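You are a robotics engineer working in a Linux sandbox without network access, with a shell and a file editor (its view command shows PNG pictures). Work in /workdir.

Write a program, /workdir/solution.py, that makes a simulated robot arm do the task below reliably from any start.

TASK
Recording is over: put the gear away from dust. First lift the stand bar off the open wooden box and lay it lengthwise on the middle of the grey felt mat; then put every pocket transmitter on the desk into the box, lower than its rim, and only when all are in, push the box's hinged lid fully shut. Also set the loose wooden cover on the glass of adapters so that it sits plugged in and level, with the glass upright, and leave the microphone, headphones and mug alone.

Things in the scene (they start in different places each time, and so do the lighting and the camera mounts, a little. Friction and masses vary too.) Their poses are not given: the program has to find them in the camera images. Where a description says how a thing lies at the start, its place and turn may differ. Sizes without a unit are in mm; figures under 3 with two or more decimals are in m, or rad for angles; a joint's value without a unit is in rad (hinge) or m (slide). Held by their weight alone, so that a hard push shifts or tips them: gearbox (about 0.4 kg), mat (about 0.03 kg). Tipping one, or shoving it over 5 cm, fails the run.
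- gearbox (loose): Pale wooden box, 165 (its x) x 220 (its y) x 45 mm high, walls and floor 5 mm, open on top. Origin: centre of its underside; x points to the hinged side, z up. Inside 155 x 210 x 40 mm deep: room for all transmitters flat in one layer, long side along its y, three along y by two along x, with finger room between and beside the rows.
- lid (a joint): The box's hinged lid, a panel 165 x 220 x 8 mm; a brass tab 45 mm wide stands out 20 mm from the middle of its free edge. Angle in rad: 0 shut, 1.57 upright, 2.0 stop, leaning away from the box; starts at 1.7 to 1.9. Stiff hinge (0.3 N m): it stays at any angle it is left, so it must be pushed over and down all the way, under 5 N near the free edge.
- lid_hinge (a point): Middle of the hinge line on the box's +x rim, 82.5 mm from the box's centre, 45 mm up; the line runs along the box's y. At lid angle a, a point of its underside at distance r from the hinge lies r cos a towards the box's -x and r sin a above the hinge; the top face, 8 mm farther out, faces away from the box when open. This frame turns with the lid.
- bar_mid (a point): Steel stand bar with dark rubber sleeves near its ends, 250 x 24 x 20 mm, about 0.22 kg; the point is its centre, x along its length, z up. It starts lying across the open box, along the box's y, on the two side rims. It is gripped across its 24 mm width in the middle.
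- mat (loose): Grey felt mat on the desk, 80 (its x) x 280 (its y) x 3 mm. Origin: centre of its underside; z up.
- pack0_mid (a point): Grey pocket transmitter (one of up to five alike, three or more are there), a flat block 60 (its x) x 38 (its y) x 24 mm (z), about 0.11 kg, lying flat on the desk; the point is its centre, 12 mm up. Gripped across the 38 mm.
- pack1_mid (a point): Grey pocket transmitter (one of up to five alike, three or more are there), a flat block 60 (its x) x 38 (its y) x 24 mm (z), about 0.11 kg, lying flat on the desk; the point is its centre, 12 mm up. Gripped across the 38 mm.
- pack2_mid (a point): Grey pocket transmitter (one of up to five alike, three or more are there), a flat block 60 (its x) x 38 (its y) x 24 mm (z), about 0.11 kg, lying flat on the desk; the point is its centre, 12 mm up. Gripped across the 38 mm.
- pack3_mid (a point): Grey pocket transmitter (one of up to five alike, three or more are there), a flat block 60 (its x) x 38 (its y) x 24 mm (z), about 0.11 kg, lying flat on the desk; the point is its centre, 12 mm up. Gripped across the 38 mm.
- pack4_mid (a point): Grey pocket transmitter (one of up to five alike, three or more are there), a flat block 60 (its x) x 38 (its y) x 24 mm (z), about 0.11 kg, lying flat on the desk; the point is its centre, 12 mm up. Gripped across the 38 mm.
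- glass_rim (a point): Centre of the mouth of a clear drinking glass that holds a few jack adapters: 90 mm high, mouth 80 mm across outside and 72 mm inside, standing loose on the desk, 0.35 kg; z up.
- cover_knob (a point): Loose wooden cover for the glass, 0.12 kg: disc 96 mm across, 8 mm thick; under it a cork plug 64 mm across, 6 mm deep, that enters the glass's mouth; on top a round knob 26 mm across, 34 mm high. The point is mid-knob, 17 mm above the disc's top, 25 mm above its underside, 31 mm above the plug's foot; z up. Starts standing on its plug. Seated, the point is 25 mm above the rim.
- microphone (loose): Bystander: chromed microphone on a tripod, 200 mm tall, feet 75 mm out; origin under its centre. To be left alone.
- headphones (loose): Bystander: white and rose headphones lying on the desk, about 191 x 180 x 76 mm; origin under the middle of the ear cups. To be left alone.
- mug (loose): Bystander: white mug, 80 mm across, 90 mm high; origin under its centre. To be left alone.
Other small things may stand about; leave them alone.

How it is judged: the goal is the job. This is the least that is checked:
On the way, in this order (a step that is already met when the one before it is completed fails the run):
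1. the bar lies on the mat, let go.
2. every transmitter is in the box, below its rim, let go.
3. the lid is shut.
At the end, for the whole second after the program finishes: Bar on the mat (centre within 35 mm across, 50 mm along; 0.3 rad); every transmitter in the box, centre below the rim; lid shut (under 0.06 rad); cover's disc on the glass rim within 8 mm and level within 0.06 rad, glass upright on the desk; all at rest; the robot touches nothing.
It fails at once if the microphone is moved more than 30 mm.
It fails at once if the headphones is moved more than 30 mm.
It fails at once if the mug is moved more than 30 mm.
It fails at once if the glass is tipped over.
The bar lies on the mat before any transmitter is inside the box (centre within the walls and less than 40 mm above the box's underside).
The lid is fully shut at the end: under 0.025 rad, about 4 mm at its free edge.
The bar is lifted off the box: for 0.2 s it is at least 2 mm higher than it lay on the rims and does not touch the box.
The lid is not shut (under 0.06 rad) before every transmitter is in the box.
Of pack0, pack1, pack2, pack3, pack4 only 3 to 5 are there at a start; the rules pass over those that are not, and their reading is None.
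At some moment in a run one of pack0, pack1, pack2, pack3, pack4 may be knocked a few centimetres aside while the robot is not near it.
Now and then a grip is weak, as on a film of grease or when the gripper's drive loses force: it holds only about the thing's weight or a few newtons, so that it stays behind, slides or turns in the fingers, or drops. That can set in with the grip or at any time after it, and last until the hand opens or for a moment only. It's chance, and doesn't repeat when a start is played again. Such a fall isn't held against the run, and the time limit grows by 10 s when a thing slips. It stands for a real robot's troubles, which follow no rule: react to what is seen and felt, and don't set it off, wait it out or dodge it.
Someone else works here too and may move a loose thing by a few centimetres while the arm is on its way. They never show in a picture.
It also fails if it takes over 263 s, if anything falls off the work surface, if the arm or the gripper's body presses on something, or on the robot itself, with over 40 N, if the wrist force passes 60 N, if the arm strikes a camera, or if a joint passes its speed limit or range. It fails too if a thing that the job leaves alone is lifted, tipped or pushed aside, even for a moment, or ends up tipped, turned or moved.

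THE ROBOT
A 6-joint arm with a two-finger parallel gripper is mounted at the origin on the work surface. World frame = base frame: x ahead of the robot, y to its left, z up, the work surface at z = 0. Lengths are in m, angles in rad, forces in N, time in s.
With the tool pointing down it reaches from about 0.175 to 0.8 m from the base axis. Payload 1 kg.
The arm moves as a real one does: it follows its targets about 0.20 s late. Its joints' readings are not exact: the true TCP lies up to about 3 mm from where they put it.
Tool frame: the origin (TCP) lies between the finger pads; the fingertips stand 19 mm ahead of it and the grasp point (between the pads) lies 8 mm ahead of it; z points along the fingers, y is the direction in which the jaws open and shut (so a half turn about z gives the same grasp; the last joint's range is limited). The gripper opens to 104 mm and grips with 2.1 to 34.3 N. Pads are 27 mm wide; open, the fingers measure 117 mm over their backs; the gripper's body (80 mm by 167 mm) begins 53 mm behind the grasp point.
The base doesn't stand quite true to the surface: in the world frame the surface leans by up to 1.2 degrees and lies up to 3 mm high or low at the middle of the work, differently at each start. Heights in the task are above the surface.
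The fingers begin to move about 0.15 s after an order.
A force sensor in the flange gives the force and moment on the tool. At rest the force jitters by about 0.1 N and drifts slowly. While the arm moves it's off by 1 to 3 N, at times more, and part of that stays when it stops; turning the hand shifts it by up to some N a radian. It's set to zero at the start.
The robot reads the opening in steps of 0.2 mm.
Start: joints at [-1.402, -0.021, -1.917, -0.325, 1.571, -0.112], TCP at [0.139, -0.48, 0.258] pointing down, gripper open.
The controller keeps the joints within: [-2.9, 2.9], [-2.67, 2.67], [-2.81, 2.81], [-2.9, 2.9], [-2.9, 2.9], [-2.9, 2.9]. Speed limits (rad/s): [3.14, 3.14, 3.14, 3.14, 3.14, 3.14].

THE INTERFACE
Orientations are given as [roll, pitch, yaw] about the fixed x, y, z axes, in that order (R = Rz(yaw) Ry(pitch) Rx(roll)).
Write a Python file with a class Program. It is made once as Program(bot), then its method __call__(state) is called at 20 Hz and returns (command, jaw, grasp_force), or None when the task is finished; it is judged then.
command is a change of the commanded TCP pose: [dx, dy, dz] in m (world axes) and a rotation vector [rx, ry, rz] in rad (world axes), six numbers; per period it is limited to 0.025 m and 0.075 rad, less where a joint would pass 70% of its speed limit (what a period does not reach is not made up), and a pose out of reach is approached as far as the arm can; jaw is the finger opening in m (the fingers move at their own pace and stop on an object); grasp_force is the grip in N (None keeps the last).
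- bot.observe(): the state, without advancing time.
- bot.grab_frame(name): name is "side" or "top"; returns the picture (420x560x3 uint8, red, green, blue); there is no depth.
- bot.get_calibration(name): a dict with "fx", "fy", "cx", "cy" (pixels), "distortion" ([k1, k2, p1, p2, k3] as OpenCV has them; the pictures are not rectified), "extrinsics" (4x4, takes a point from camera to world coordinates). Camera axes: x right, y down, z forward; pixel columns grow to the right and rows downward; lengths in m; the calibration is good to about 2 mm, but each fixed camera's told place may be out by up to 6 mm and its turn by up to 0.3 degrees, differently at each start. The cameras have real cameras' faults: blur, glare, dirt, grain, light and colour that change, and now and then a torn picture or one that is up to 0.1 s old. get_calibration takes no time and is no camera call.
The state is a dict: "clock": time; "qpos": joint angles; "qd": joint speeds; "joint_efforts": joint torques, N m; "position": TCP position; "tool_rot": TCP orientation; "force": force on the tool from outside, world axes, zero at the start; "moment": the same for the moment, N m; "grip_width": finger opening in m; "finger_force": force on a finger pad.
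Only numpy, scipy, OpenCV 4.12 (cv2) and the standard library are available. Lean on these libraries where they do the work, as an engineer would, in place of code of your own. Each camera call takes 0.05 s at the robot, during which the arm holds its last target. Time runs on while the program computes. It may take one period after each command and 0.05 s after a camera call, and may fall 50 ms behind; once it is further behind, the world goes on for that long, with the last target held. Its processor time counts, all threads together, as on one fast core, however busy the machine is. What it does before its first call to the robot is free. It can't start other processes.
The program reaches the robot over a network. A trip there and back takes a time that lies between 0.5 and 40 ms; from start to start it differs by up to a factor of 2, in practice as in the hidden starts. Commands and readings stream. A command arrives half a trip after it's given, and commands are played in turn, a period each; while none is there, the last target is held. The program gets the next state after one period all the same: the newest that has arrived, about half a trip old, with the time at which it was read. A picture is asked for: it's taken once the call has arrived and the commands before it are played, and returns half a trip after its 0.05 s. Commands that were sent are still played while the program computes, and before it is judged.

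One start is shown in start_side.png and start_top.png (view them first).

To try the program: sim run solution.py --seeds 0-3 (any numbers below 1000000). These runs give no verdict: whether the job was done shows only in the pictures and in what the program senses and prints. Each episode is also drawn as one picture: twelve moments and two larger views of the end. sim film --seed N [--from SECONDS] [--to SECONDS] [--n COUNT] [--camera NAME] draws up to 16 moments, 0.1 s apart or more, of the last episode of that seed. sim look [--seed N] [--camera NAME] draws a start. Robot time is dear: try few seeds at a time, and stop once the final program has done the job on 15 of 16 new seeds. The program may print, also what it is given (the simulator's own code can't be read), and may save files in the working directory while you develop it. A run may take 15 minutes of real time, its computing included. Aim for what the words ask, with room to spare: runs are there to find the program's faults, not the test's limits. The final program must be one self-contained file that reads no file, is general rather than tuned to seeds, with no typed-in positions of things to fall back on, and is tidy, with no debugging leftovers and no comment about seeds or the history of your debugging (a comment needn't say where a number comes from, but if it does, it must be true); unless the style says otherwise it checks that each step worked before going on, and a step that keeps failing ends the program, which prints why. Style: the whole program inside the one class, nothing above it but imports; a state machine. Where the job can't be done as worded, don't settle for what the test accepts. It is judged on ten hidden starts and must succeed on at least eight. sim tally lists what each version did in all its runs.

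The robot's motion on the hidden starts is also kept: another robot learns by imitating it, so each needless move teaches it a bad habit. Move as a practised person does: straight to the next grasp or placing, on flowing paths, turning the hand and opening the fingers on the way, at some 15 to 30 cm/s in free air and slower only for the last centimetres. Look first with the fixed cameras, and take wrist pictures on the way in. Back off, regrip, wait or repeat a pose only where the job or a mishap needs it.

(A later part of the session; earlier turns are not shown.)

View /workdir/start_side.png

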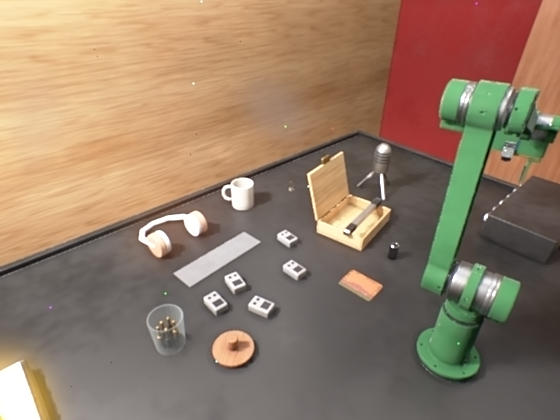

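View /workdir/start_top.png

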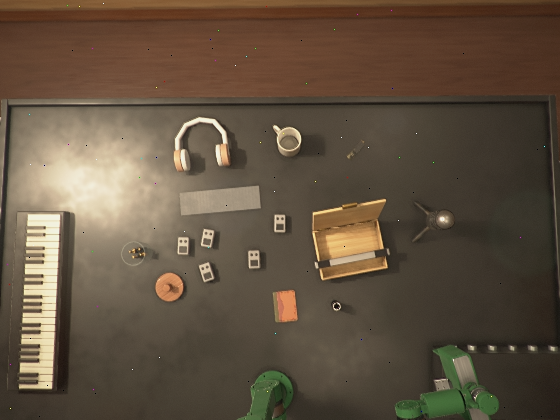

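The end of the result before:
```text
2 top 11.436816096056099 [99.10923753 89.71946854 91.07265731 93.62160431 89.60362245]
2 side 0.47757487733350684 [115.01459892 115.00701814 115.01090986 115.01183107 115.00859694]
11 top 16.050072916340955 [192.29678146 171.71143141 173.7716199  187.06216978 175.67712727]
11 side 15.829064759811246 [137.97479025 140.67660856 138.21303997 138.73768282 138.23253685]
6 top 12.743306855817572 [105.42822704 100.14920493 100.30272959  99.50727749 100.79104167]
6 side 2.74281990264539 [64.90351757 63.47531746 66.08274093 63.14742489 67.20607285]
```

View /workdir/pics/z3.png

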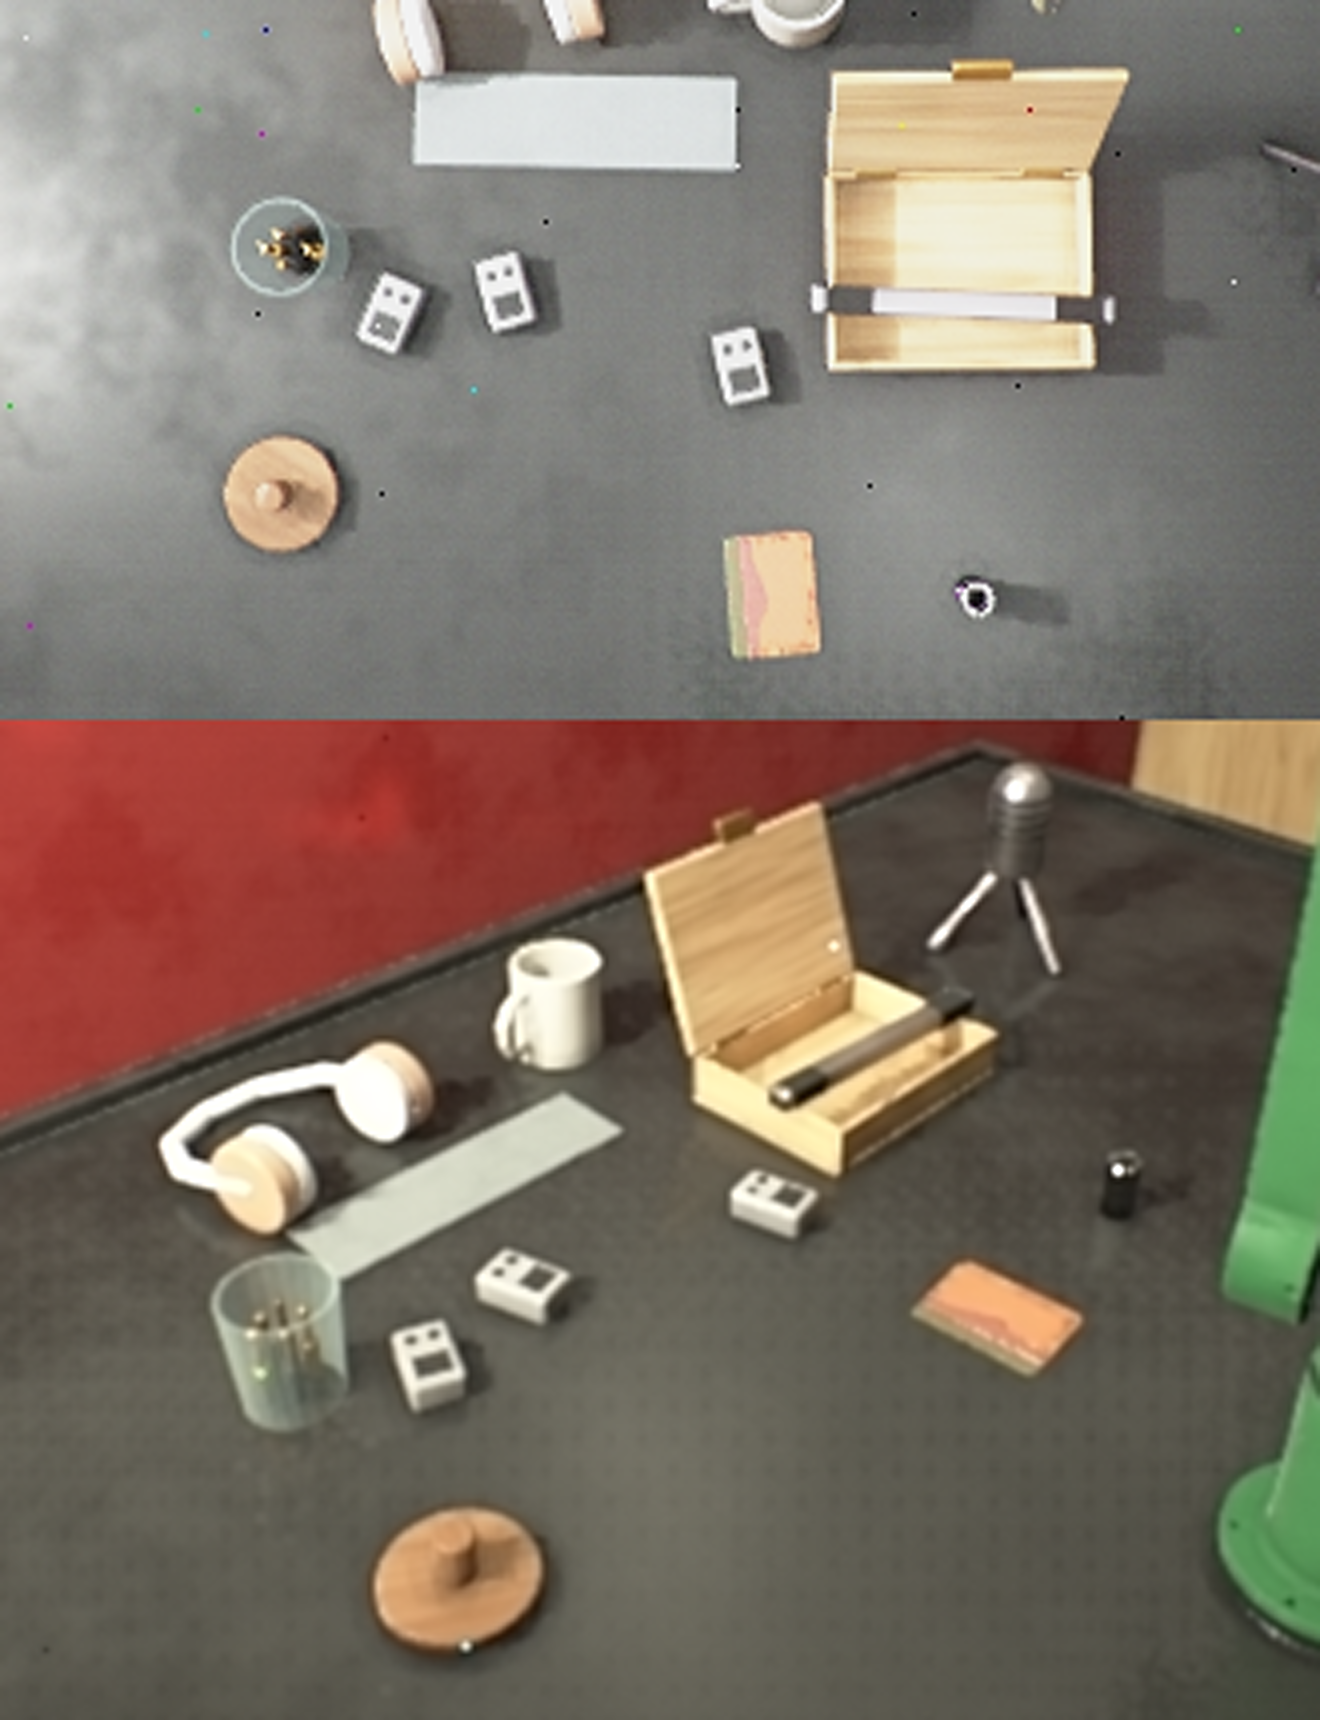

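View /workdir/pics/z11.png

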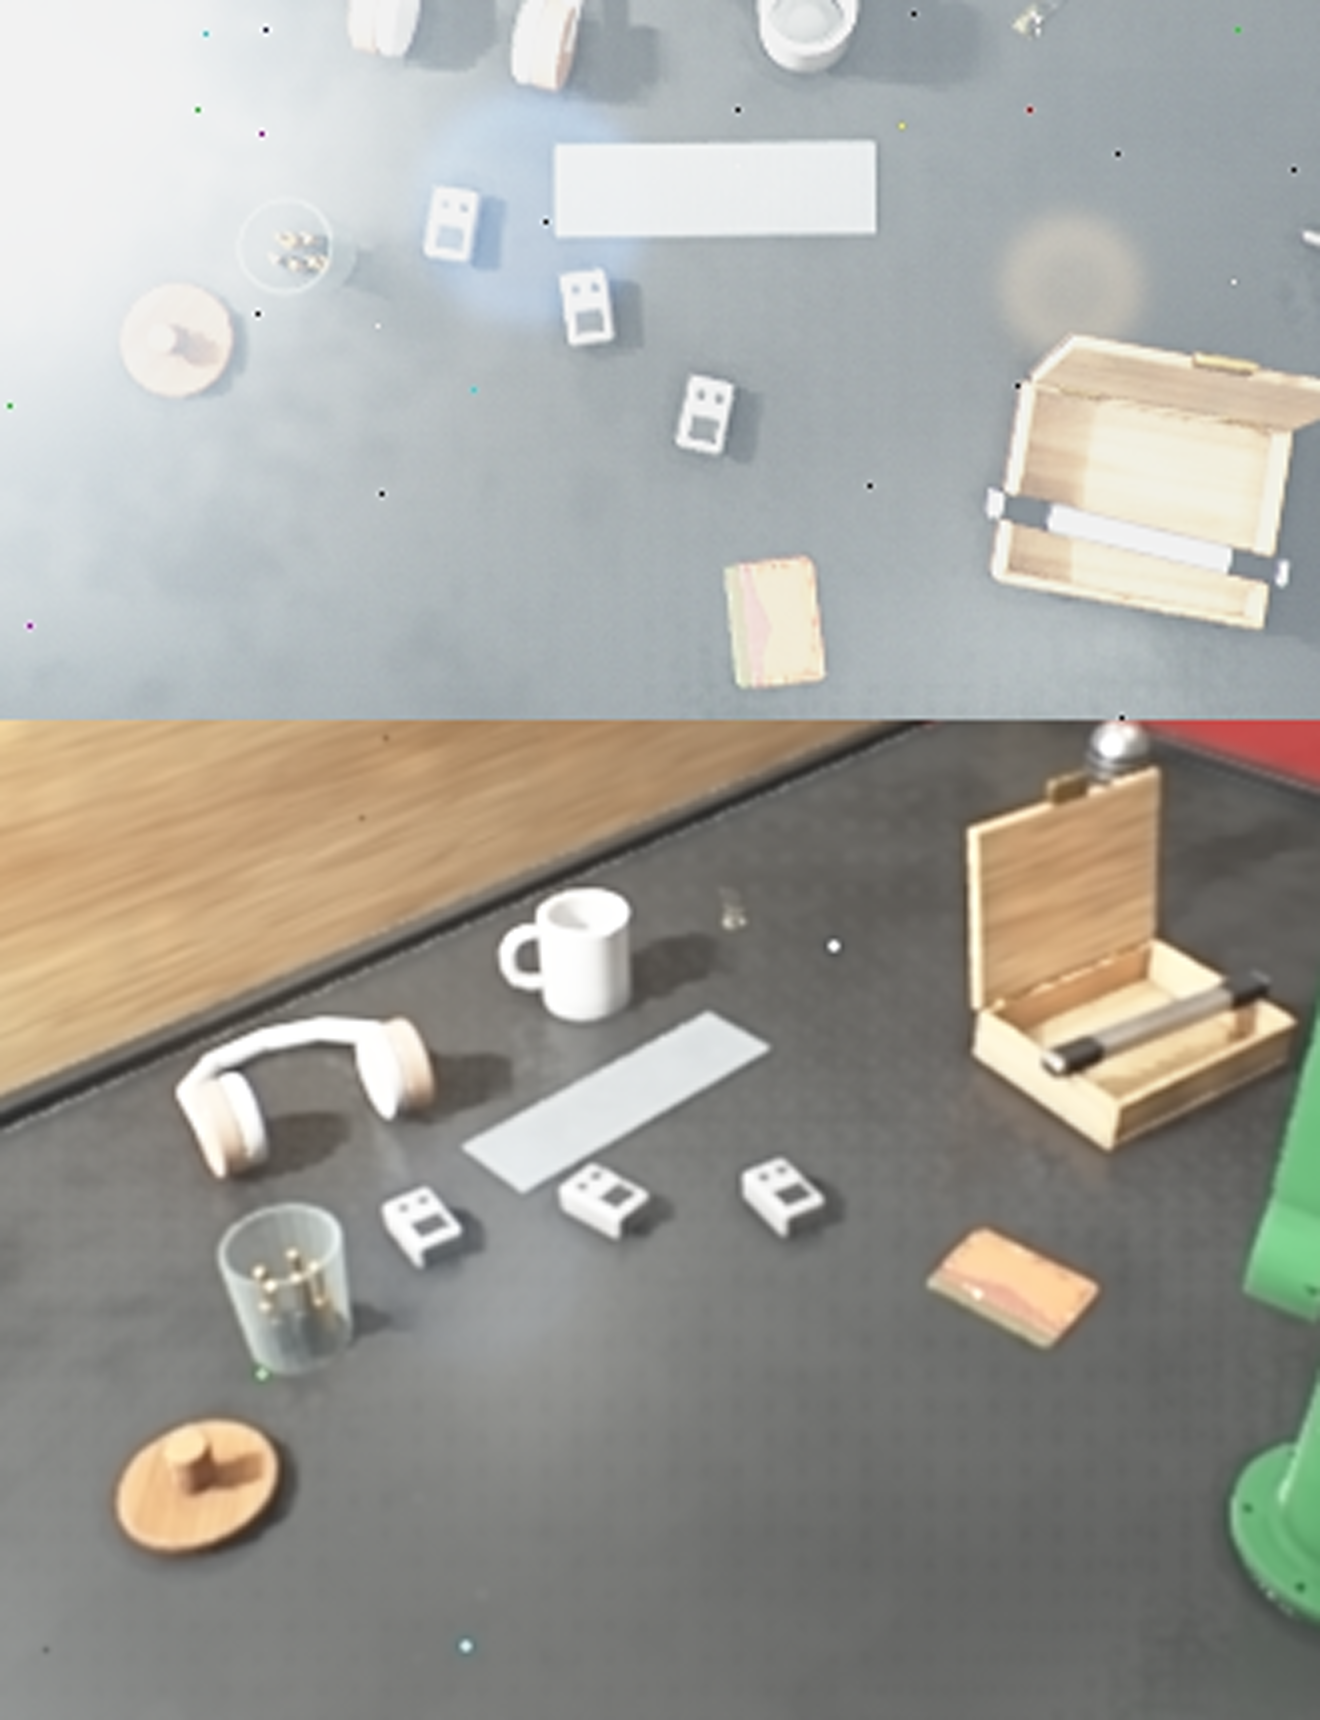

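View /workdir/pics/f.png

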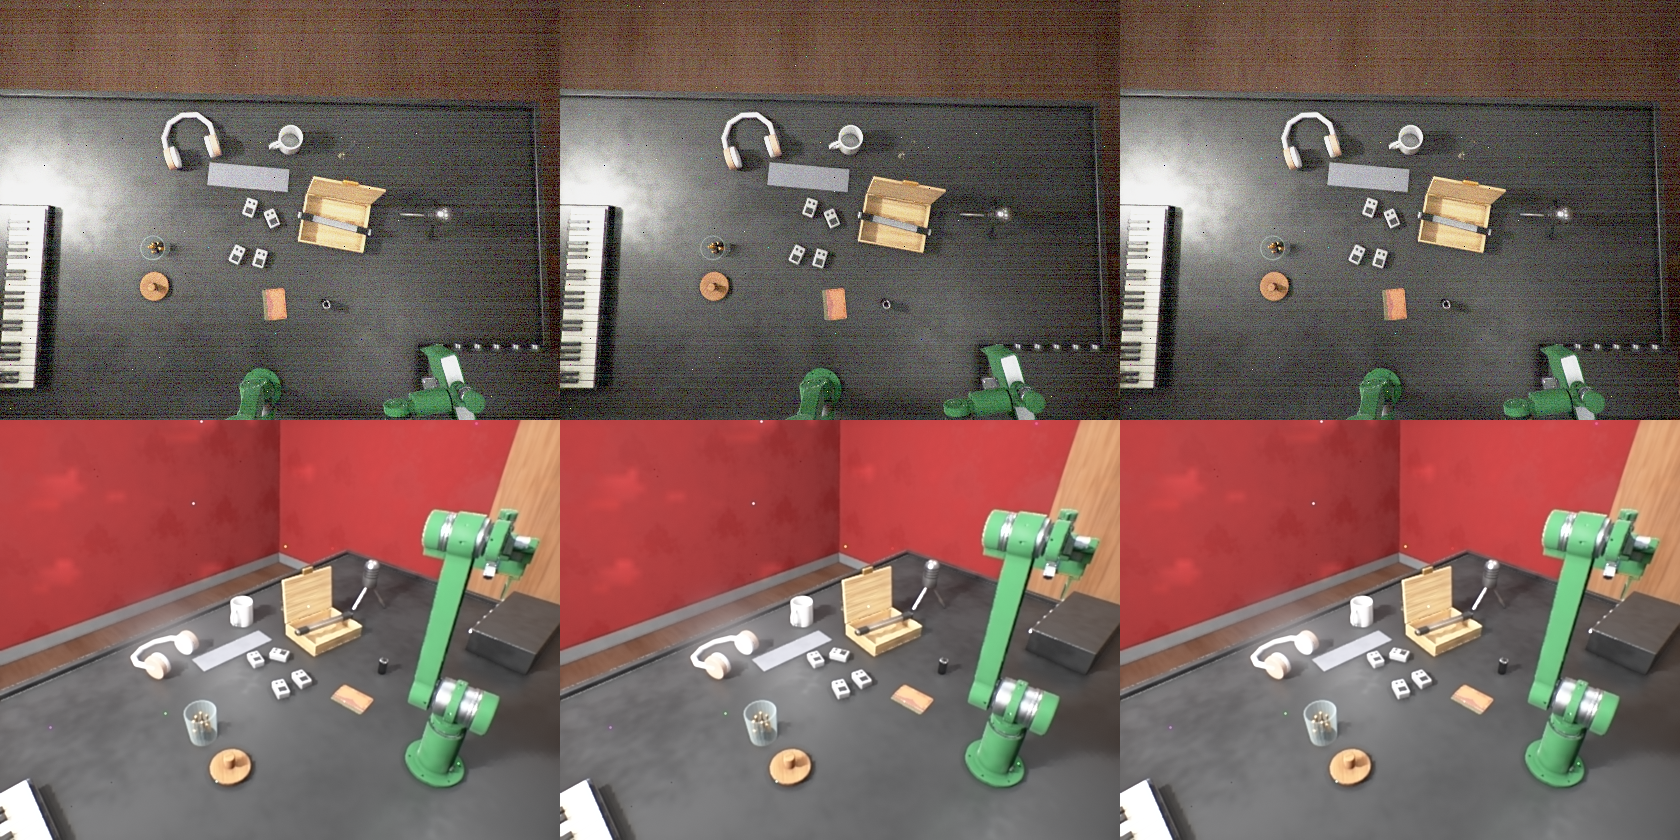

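```bash
cd /workdir; cat > probe.py <<'E'
import numpy as np, pickle
from scipy.spatial.transform import Rotation as Ro
def Rd(yaw,pitch=0,roll=0): return Ro.from_euler('z',yaw)*Ro.from_euler('y',pitch)*Ro.from_euler('x',np.pi+roll)
class Program:
    def __init__(s,bot):
        s.bot=bot; s.g=None; s.log=[]; s.pics=[]
    def run(s):
        W=[((.3,-.25,.32),Rd(-.6),.104),((.42,0,.32),Rd(0),.06),((.3,.15,.2),Rd(0),.0),((.2,.35,.3),Rd(.8),.104),((.2,.35,.3),Rd(2.3),.104),((.2,.35,.3),Rd(-.8),.05),((.42,.25,.2),Rd(0),.06),((.5,.05,.2),Rd(0,-.4),.06),((.5,0,.33),Rd(0,0,.3),.06),((.75,-.2,.3),Rd(0),.0),((.85,-.2,.3),Rd(0),.0)]
        p=s.st['position'].copy(); R=Ro.from_euler('xyz',s.st['tool_rot'])
        for q,Q,j in W:
            q=np.array(q); rv=(Q*R.inv()).as_rotvec()
            n=int(max(np.linalg.norm(q-p)/.01,np.linalg.norm(rv)/.04))+2
            u=(1-np.cos(np.linspace(0,np.pi,n+1)))/2
            for du in np.diff(u):
                yield np.r_[(q-p)*du,rv*du],j,20
            p,R=q,Q
            for i in range(14): yield np.zeros(6),j,20
            s.pics.append((s.st,s.bot.grab_frame('top'),s.bot.grab_frame('side')))
            print(q,(s.st['position']-q).round(4),s.st['qpos'].round(2),s.st['force'].round(2),s.st['moment'].round(3),s.st['finger_force'],s.st['grip_width'])
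        pickle.dump((s.log,s.pics,{n:s.bot.get_calibration(n) for n in('top','side')}),open('probe.pkl','wb'))
    def __call__(s,st):
        s.st=st
        if s.g is None: s.g=s.run()
        c=next(s.g,None); s.log.append((st,c)); return c
E
time sim run probe.py --seeds 3; ls pics; python3 - <<'E'
import pickle,numpy as np,cv2
L,P,C=pickle.load(open('probe.pkl','rb'))
ims=[np.hstack([p[1],p[2]]) for p in P]
cv2.imwrite('pics/p.png',np.vstack([np.hstack([ims[i],ims[i+1]]) for i in (1,3,5,7)])[...,::-1])
E
```

View /workdir/pics/p.png

```text
seed 3: ran (27.42 s)
  peaks (forces smoothed over 0.04 s; joint_speed as a share of its limit): {'wrist_N': 1.26, 'joint_speed': 0.64}; upsets: ['mat was moved 25 mm at 19.2 s']
  printed:
    [ 0.3  -0.25  0.32] [-0.0011 -0.0024  0.0033] [-0.84 -0.4  -2.04 -0.08  1.57 -0.24] [-1.29  0.   -0.85] [0.02  0.019 0.   ] 0.0 0.103806
    [0.42 0.   0.32] [-0.0011 -0.0025  0.0034] [-0.14 -0.31 -1.98 -0.11  1.57 -0.14] [-2.87 -0.28  0.09] [ 0.009  0.043 -0.005] 0.0 0.059960999999999993
    [0.3  0.15 0.2 ] [-0.0004 -0.0035  0.0035] [ 0.29 -0.51 -2.44 -0.36  1.57  0.3 ] [-2.69 -0.11  0.23] [ 0.014  0.02  -0.006] 0.0 0.000474
    [0.2  0.35 0.3 ] [ 0.0001 -0.0032  0.0034] [ 0.91 -0.36 -2.07 -0.14  1.56  0.12] [-3.14 -0.89 -0.57] [-0.012  0.032  0.008] 0.0 0.103806
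    [0.2  0.35 0.3 ] [-0.001  -0.0024  0.0034] [ 0.91 -0.36 -2.06 -0.14  1.58 -1.39] [-1.86 -3.62 -0.79] [-0.039  0.033  0.035] 0.0 0.103806
    [0.2  0.35 0.3 ] [-0.001  -0.0024  0.0034] [ 0.92 -0.35 -2.06 -0.13  1.56  1.72] [-0.14 -0.09  0.15] [ 0.004  0.002 -0.002] 0.0 0.050006999999999996
    [0.42 0.25 0.2 ] [-0.0011 -0.0023  0.0035] [ 0.42  0.01 -2.06 -0.5   1.56  0.42] [-2.31 -0.37 -0.01] [ 0.008  0.026 -0.002] 0.0 0.059960999999999993
    [0.5  0.05 0.2 ] [-0.001  -0.0023  0.0035] [-0.02  0.04 -2.29 -1.17  1.57 -0.01] [-2.23  0.36 -1.04] [0.017 0.227 0.01 ] 0.0 0.059960999999999993
    [0.5  0.   0.33] [-0.001  -0.001   0.0014] [-0.22 -0.07 -1.75 -0.06  1.86 -0.23] [-1.69  0.15 -0.27] [-0.132  0.03   0.003] 0.0 0.059960999999999993
    [ 0.75 -0.2   0.3 ] [-0.0009 -0.0015  0.0018] [-0.33  0.78 -0.71  0.06  1.57 -0.33] [-2.5   0.05 -0.27] [ 0.006  0.039 -0.001] 0.0 0.000474
    [ 0.85 -0.2   0.3 ] [-0.043   0.0024 -0.0057] [-0.31  1.19 -0.    0.35  1.57 -0.31] [-2.03 -0.14 -0.27] [ 0.012  0.036 -0.008] 0.0 0.000474
seed 3 drawn, picture: /workdir/pics/film_25_3.png
1 run
f.png
film_25_3.png
m_side0.png
m_side1.png
m_top0.png
m_top1.png
z11.png
z3.png

real	1m11.571s
user	0m0.053s
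sys	0m0.036s
```

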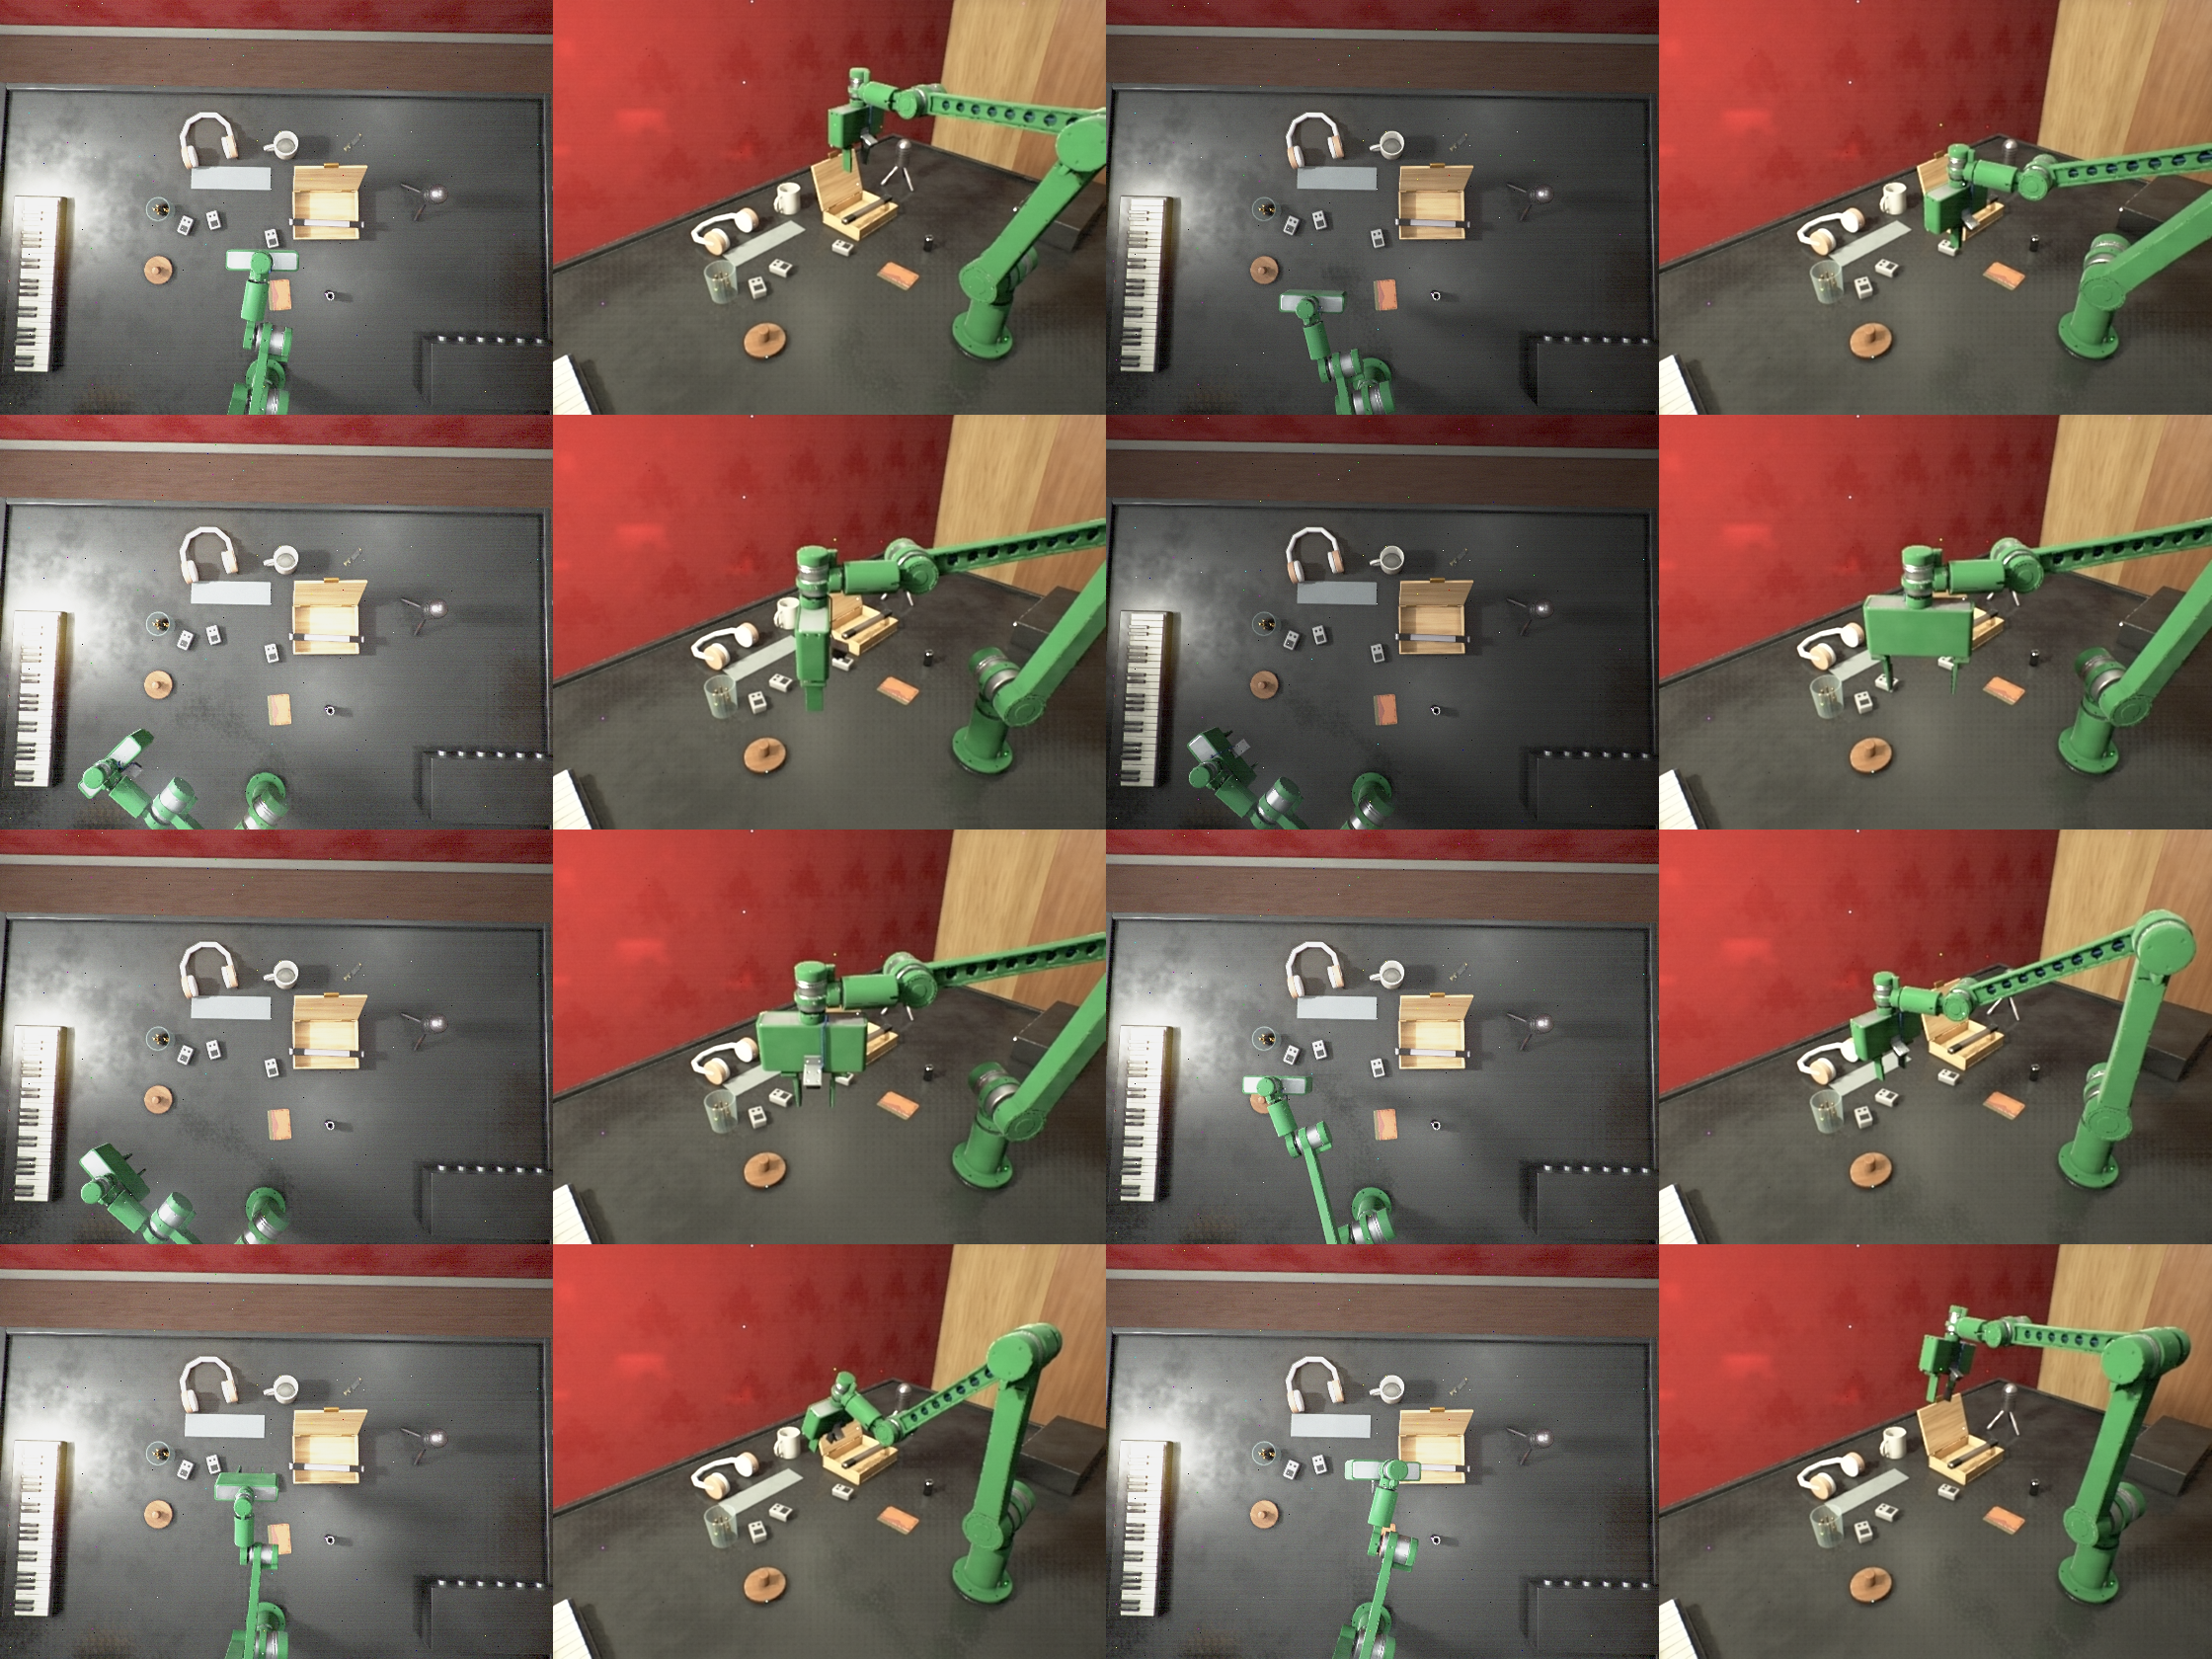

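```bash
cd /workdir; cat > kin.py <<'E'
import pickle,numpy as np,cv2
from scipy.spatial.transform import Rotation as Ro
from scipy.optimize import least_squares
np.set_printoptions(precision=4,suppress=True,linewidth=170)
L,P,C=pickle.load(open('probe.pkl','rb'))
Q=np.array([l[0]['qpos'] for l in L]);X=np.array([l[0]['position'] for l in L]);R=Ro.from_euler('xyz',[l[0]['tool_rot'] for l in L])
import itertools
def rots(q,s):
    r=Ro.from_euler('z',q[:,0]);o=[r]
    for ax,i,sg in zip('yyyxz',range(1,6),s):
        r=r*Ro.from_euler(ax,sg*(q[:,i]-(np.pi/2 if i==4 else 0))); o.append(r)
    return o
best=[]
for s in itertools.product((1,-1),repeat=5):
    d=rots(Q,s)[-1].inv()*R
    best.append(((d*d.mean().inv()).magnitude().mean(),s,d.mean().as_euler('xyz')))
best.sort(key=lambda b:b[0]);print(best[:3])
# find offset of pitch chain
def rots2(q,s,o):
    r=Ro.from_euler('z',q[:,0]);out=[r]
    for ax,i,sg in zip('yyyxz',range(1,6),s):
        r=r*Ro.from_euler(ax,sg*(q[:,i]-(np.pi/2 if i==4 else 0))+(o if i==3 else 0)); out.append(r)
    return out
best=[]
for s in itertools.product((1,-1),repeat=5):
  for o in (0,np.pi/2,-np.pi/2,np.pi):
    d=rots2(Q,s,o)[-1].inv()*R
    best.append(((d*d.mean().inv()).magnitude().mean(),s,o,d.mean().as_euler('xyz')))
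best.sort(key=lambda b:b[0]);print(best[:2])
rs=rots2(Q,best[0][1],best[0][2])
A=np.concatenate([r.as_matrix() for r in rs],2).reshape(-1,18)
x=np.linalg.lstsq(A,X.ravel(),rcond=1e-4)[0];print(x.reshape(6,3),np.abs(A@x-X.ravel()).max())
cmd=X[0]+np.cumsum([l[1][0][:3] for l in L[:-1]],0)
for i in range(44,95): print(i,round(L[i][0]['clock'],3),cmd[i],X[i],L[i][0]['force'],L[i][1][1],round(L[i][0]['grip_width'],4))
def proj(c,p):
    T=np.linalg.inv(c['extrinsics']);K=np.array([[c['fx'],0,c['cx']],[0,c['fy'],c['cy']],[0,0,1]])
    return cv2.projectPoints(p,cv2.Rodrigues(T[:3,:3])[0],T[:3,3],K,c['distortion'])[0][:,0]
out=[]
for i,n in ((3,2),(4,2),(5,2),(6,2),(1,1),(5,1)):
    st=P[i][0];Rm=Ro.from_euler('xyz',st['tool_rot']);c=C[('','top','side')[n]]
    u=proj(c,(st['position']+Rm.apply([0,0,-.08]))[None])[0].astype(int)-75
    u=np.minimum(u,[410,270])
    im=cv2.resize(P[i][n][u[1]:u[1]+150,u[0]:u[0]+150],None,fx=4,fy=4,interpolation=cv2.INTER_CUBIC)
    w=st['grip_width']/2
    for lo,hi in(((-.02,-.0835,-.14),(.02,.0835,-.045)),((-.0135,w,-.045),(.0135,w+.0065,.019)),((-.0135,-w-.0065,-.045),(.0135,-w,.019)),((-.06,-.015,-.08),(-.02,.015,-.045))):
        V=np.array(list(itertools.product(*zip(lo,hi))));uv=(proj(c,st['position']+Rm.apply(V))-u+.5)*4
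        for a in range(8):
            for b in(1,2,4):
                if a&b==0: cv2.line(im,tuple(uv[a].astype(int)),tuple(uv[a|b].astype(int)),(255,0,0),1)
    out.append(im)
cv2.imwrite('pics/g.png',np.vstack([np.hstack(out[:3]),np.hstack(out[3:])])[...,::-1])
E
python3 kin.py
```

View /workdir/pics/g.png

View /workdir/pics/film_25_3.png

```text
[(np.float64(0.6395203930639194), (1, 1, 1, -1, 1), array([-0.0383,  0.4306,  3.107 ])), (np.float64(0.6397246379329175), (1, 1, 1, 1, 1), array([ 0.0011,  0.4482, -3.1413])), (np.float64(0.6746514244742462), (1, -1, 1, -1, -1), array([ 2.9512, -1.4138,  0.1628]))]
[(np.float64(3.270341971994021e-16), (1, -1, 1, 1, -1), -1.5707963267948966, array([3.1416, 0.    , 0.    ])), (np.float64(3.443593697892608e-16), (1, -1, 1, -1, 1), 1.5707963267948966, array([0.    , 0.    , 3.1416]))]
[[ 0.      0.0139  0.208 ]
 [-0.      0.0139  0.3523]
 [ 0.      0.0139  0.3626]
 [ 0.0802  0.0139 -0.    ]
 [ 0.0802  0.     -0.0934]
 [ 0.      0.     -0.0934]] 9.992007221626409e-16
44 2.192 [ 0.3004 -0.2493  0.32  ] [ 0.2989 -0.2524  0.3233] [-1.2936  0.0019 -0.8543] 0.06 0.1038
45 2.383 [ 0.3014 -0.2471  0.32  ] [ 0.2989 -0.2524  0.3234] [-1.5936  0.1326 -0.8826] 0.06 0.1038
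46 2.433 [ 0.3031 -0.2435  0.32  ] [ 0.299  -0.2523  0.3234] [-0.9984 -0.2555 -0.6274] 0.06 0.1038
47 2.483 [ 0.3055 -0.2384  0.32  ] [ 0.2991 -0.2521  0.3235] [-1.4756 -0.7448 -0.9281] 0.06 0.1038
48 2.533 [ 0.3086 -0.2321  0.32  ] [ 0.2994 -0.2516  0.3237] [-1.6967 -0.3052 -0.0787] 0.06 0.1005
49 2.583 [ 0.3122 -0.2245  0.32  ] [ 0.2997 -0.2507  0.3242] [-1.4634 -0.2527 -1.1211] 0.06 0.0901
50 2.633 [ 0.3164 -0.2157  0.32  ] [ 0.3006 -0.2489  0.3248] [-0.7136 -0.3824 -0.872 ] 0.06 0.0773
51 2.683 [ 0.3212 -0.2059  0.32  ] [ 0.303  -0.2447  0.325 ] [-1.4912 -0.4519 -1.1158] 0.06 0.0664
52 2.733 [ 0.3263 -0.1951  0.32  ] [ 0.3053 -0.2397  0.3248] [-1.1807 -0.309   0.2043] 0.06 0.0621
53 2.783 [ 0.3319 -0.1836  0.32  ] [ 0.3085 -0.2332  0.3246] [-1.7442 -1.2456 -0.415 ] 0.06 0.0607
54 2.833 [ 0.3378 -0.1713  0.32  ] [ 0.3122 -0.2258  0.3246] [-1.5308 -0.0699  0.3057] 0.06 0.0602
55 2.883 [ 0.3439 -0.1584  0.32  ] [ 0.3165 -0.2174  0.3246] [-2.0526 -0.9737 -0.6627] 0.06 0.0602
56 2.933 [ 0.3503 -0.1452  0.32  ] [ 0.3212 -0.208   0.3246] [-1.8883 -0.2782 -0.641 ] 0.06 0.06
57 2.983 [ 0.3568 -0.1318  0.32  ] [ 0.3264 -0.1978  0.3246] [-1.7559 -0.5608 -0.5087] 0.06 0.06
58 3.033 [ 0.3632 -0.1182  0.32  ] [ 0.3319 -0.1867  0.3246] [-2.3561 -0.8446 -0.7207] 0.06 0.06
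59 3.083 [ 0.3697 -0.1048  0.32  ] [ 0.3378 -0.175   0.3246] [-3.9132 -0.3754 -1.2368] 0.06 0.06
60 3.133 [ 0.3761 -0.0916  0.32  ] [ 0.3438 -0.1627  0.3246] [-2.4857 -0.1276 -0.4532] 0.06 0.06
61 3.183 [ 0.3822 -0.0787  0.32  ] [ 0.3498 -0.1497  0.3245] [-2.4152 -0.0569 -0.3583] 0.06 0.06
62 3.233 [ 0.3881 -0.0664  0.32  ] [ 0.3558 -0.1362  0.3237] [-2.0905 -1.0287 -0.5462] 0.06 0.06
63 3.283 [ 0.3937 -0.0549  0.32  ] [ 0.362  -0.1229  0.3233] [-0.6952 -0.5995 -0.5127] 0.06 0.06
64 3.333 [ 0.3988 -0.0441  0.32  ] [ 0.3683 -0.1095  0.3232] [-1.1115 -1.6334 -0.3331] 0.06 0.06
65 3.383 [ 0.4036 -0.0343  0.32  ] [ 0.3746 -0.0959  0.3233] [-3.1371 -1.1565 -0.3999] 0.06 0.06
66 3.433 [ 0.4078 -0.0255  0.32  ] [ 0.3804 -0.0836  0.3233] [-3.5429 -0.1382  0.4136] 0.06 0.06
67 3.483 [ 0.4114 -0.0179  0.32  ] [ 0.386  -0.0716  0.3233] [-2.1424  0.2714  0.141 ] 0.06 0.06
68 3.533 [ 0.4145 -0.0116  0.32  ] [ 0.3913 -0.0601  0.3233] [-2.7921  0.3644 -0.3707] 0.06 0.06
69 3.583 [ 0.4169 -0.0065  0.32  ] [ 0.3962 -0.0495  0.3234] [-3.3422  0.0223 -0.3239] 0.06 0.06
70 3.633 [ 0.4186 -0.0029  0.32  ] [ 0.4006 -0.0398  0.3234] [-1.5423 -0.4325 -0.7896] 0.06 0.06
71 3.683 [ 0.4196 -0.0007  0.32  ] [ 0.4045 -0.0311  0.3233] [-1.4062 -0.046   0.5336] 0.06 0.06
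72 3.733 [ 0.42 -0.    0.32] [ 0.408  -0.0235  0.3233] [-1.9724 -0.2116  0.6791] 0.06 0.06
73 3.783 [ 0.42 -0.    0.32] [ 0.4108 -0.0171  0.3233] [-1.9119 -0.3844  0.5113] 0.06 0.06
74 3.833 [ 0.42 -0.    0.32] [ 0.4131 -0.0121  0.3233] [-1.9826  0.5338 -0.4595] 0.06 0.06
75 3.883 [ 0.42 -0.    0.32] [ 0.4149 -0.0085  0.3234] [-2.2506  0.2773 -0.104 ] 0.06 0.06
76 3.933 [ 0.42 -0.    0.32] [ 0.4162 -0.0061  0.3234] [-1.9703  0.1448  0.1204] 0.06 0.06
77 3.983 [ 0.42 -0.    0.32] [ 0.4171 -0.0046  0.3234] [-2.6071 -0.4656 -0.1034] 0.06 0.06
78 4.033 [ 0.42 -0.    0.32] [ 0.4177 -0.0037  0.3234] [-2.3775 -0.569  -0.2237] 0.06 0.06
79 4.083 [ 0.42 -0.    0.32] [ 0.4181 -0.0032  0.3234] [-3.0585 -0.1818  0.0144] 0.06 0.06
80 4.133 [ 0.42 -0.    0.32] [ 0.4184 -0.0029  0.3234] [-2.5668 -0.5349 -0.0759] 0.06 0.06
81 4.183 [ 0.42 -0.    0.32] [ 0.4186 -0.0027  0.3234] [-2.6689 -0.0777 -0.5621] 0.06 0.06
82 4.233 [ 0.42 -0.    0.32] [ 0.4187 -0.0026  0.3234] [-2.7245 -0.3407  0.1636] 0.06 0.06
83 4.283 [ 0.42 -0.    0.32] [ 0.4188 -0.0026  0.3234] [-2.9395  0.0754  0.0538] 0.06 0.06
84 4.333 [ 0.42 -0.    0.32] [ 0.4188 -0.0025  0.3234] [-3.2848 -0.368  -0.3164] 0.06 0.06
85 4.383 [ 0.42 -0.    0.32] [ 0.4189 -0.0025  0.3234] [-2.8483 -0.4828 -0.1082] 0.06 0.06
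86 4.433 [ 0.42 -0.    0.32] [ 0.4189 -0.0025  0.3234] [-2.9528 -0.6624  0.0444] 0.06 0.06
87 4.483 [0.4195 0.0006 0.3195] [ 0.4189 -0.0025  0.3234] [-2.8729 -0.2783  0.0895] 0.0 0.06
88 4.667 [0.418  0.0026 0.318 ] [ 0.419  -0.0024  0.3234] [-2.8523 -0.2624 -0.067 ] 0.0 0.06
89 4.717 [0.4154 0.0057 0.3154] [ 0.419  -0.0024  0.3234] [-3.1656 -0.2281 -0.0058] 0.0 0.06
90 4.767 [0.412 0.01  0.312] [ 0.419  -0.0022  0.3235] [-3.0322 -0.2309 -0.0999] 0.0 0.06
91 4.817 [0.4076 0.0155 0.3076] [ 0.419  -0.0021  0.3235] [-2.8305  0.1915  0.3896] 0.0 0.0566
92 4.867 [0.4024 0.022  0.3024] [ 0.4179 -0.0019  0.3225] [-2.3304 -0.1919 -0.0218] 0.0 0.0465
93 4.917 [0.3965 0.0293 0.2965] [0.4159 0.0004 0.3204] [-2.1645 -0.272  -0.6234] 0.0 0.0334
94 4.967 [0.39   0.0375 0.29  ] [0.4132 0.0042 0.3176] [-2.3261 -0.1939 -0.2584] 0.0 0.0197
```

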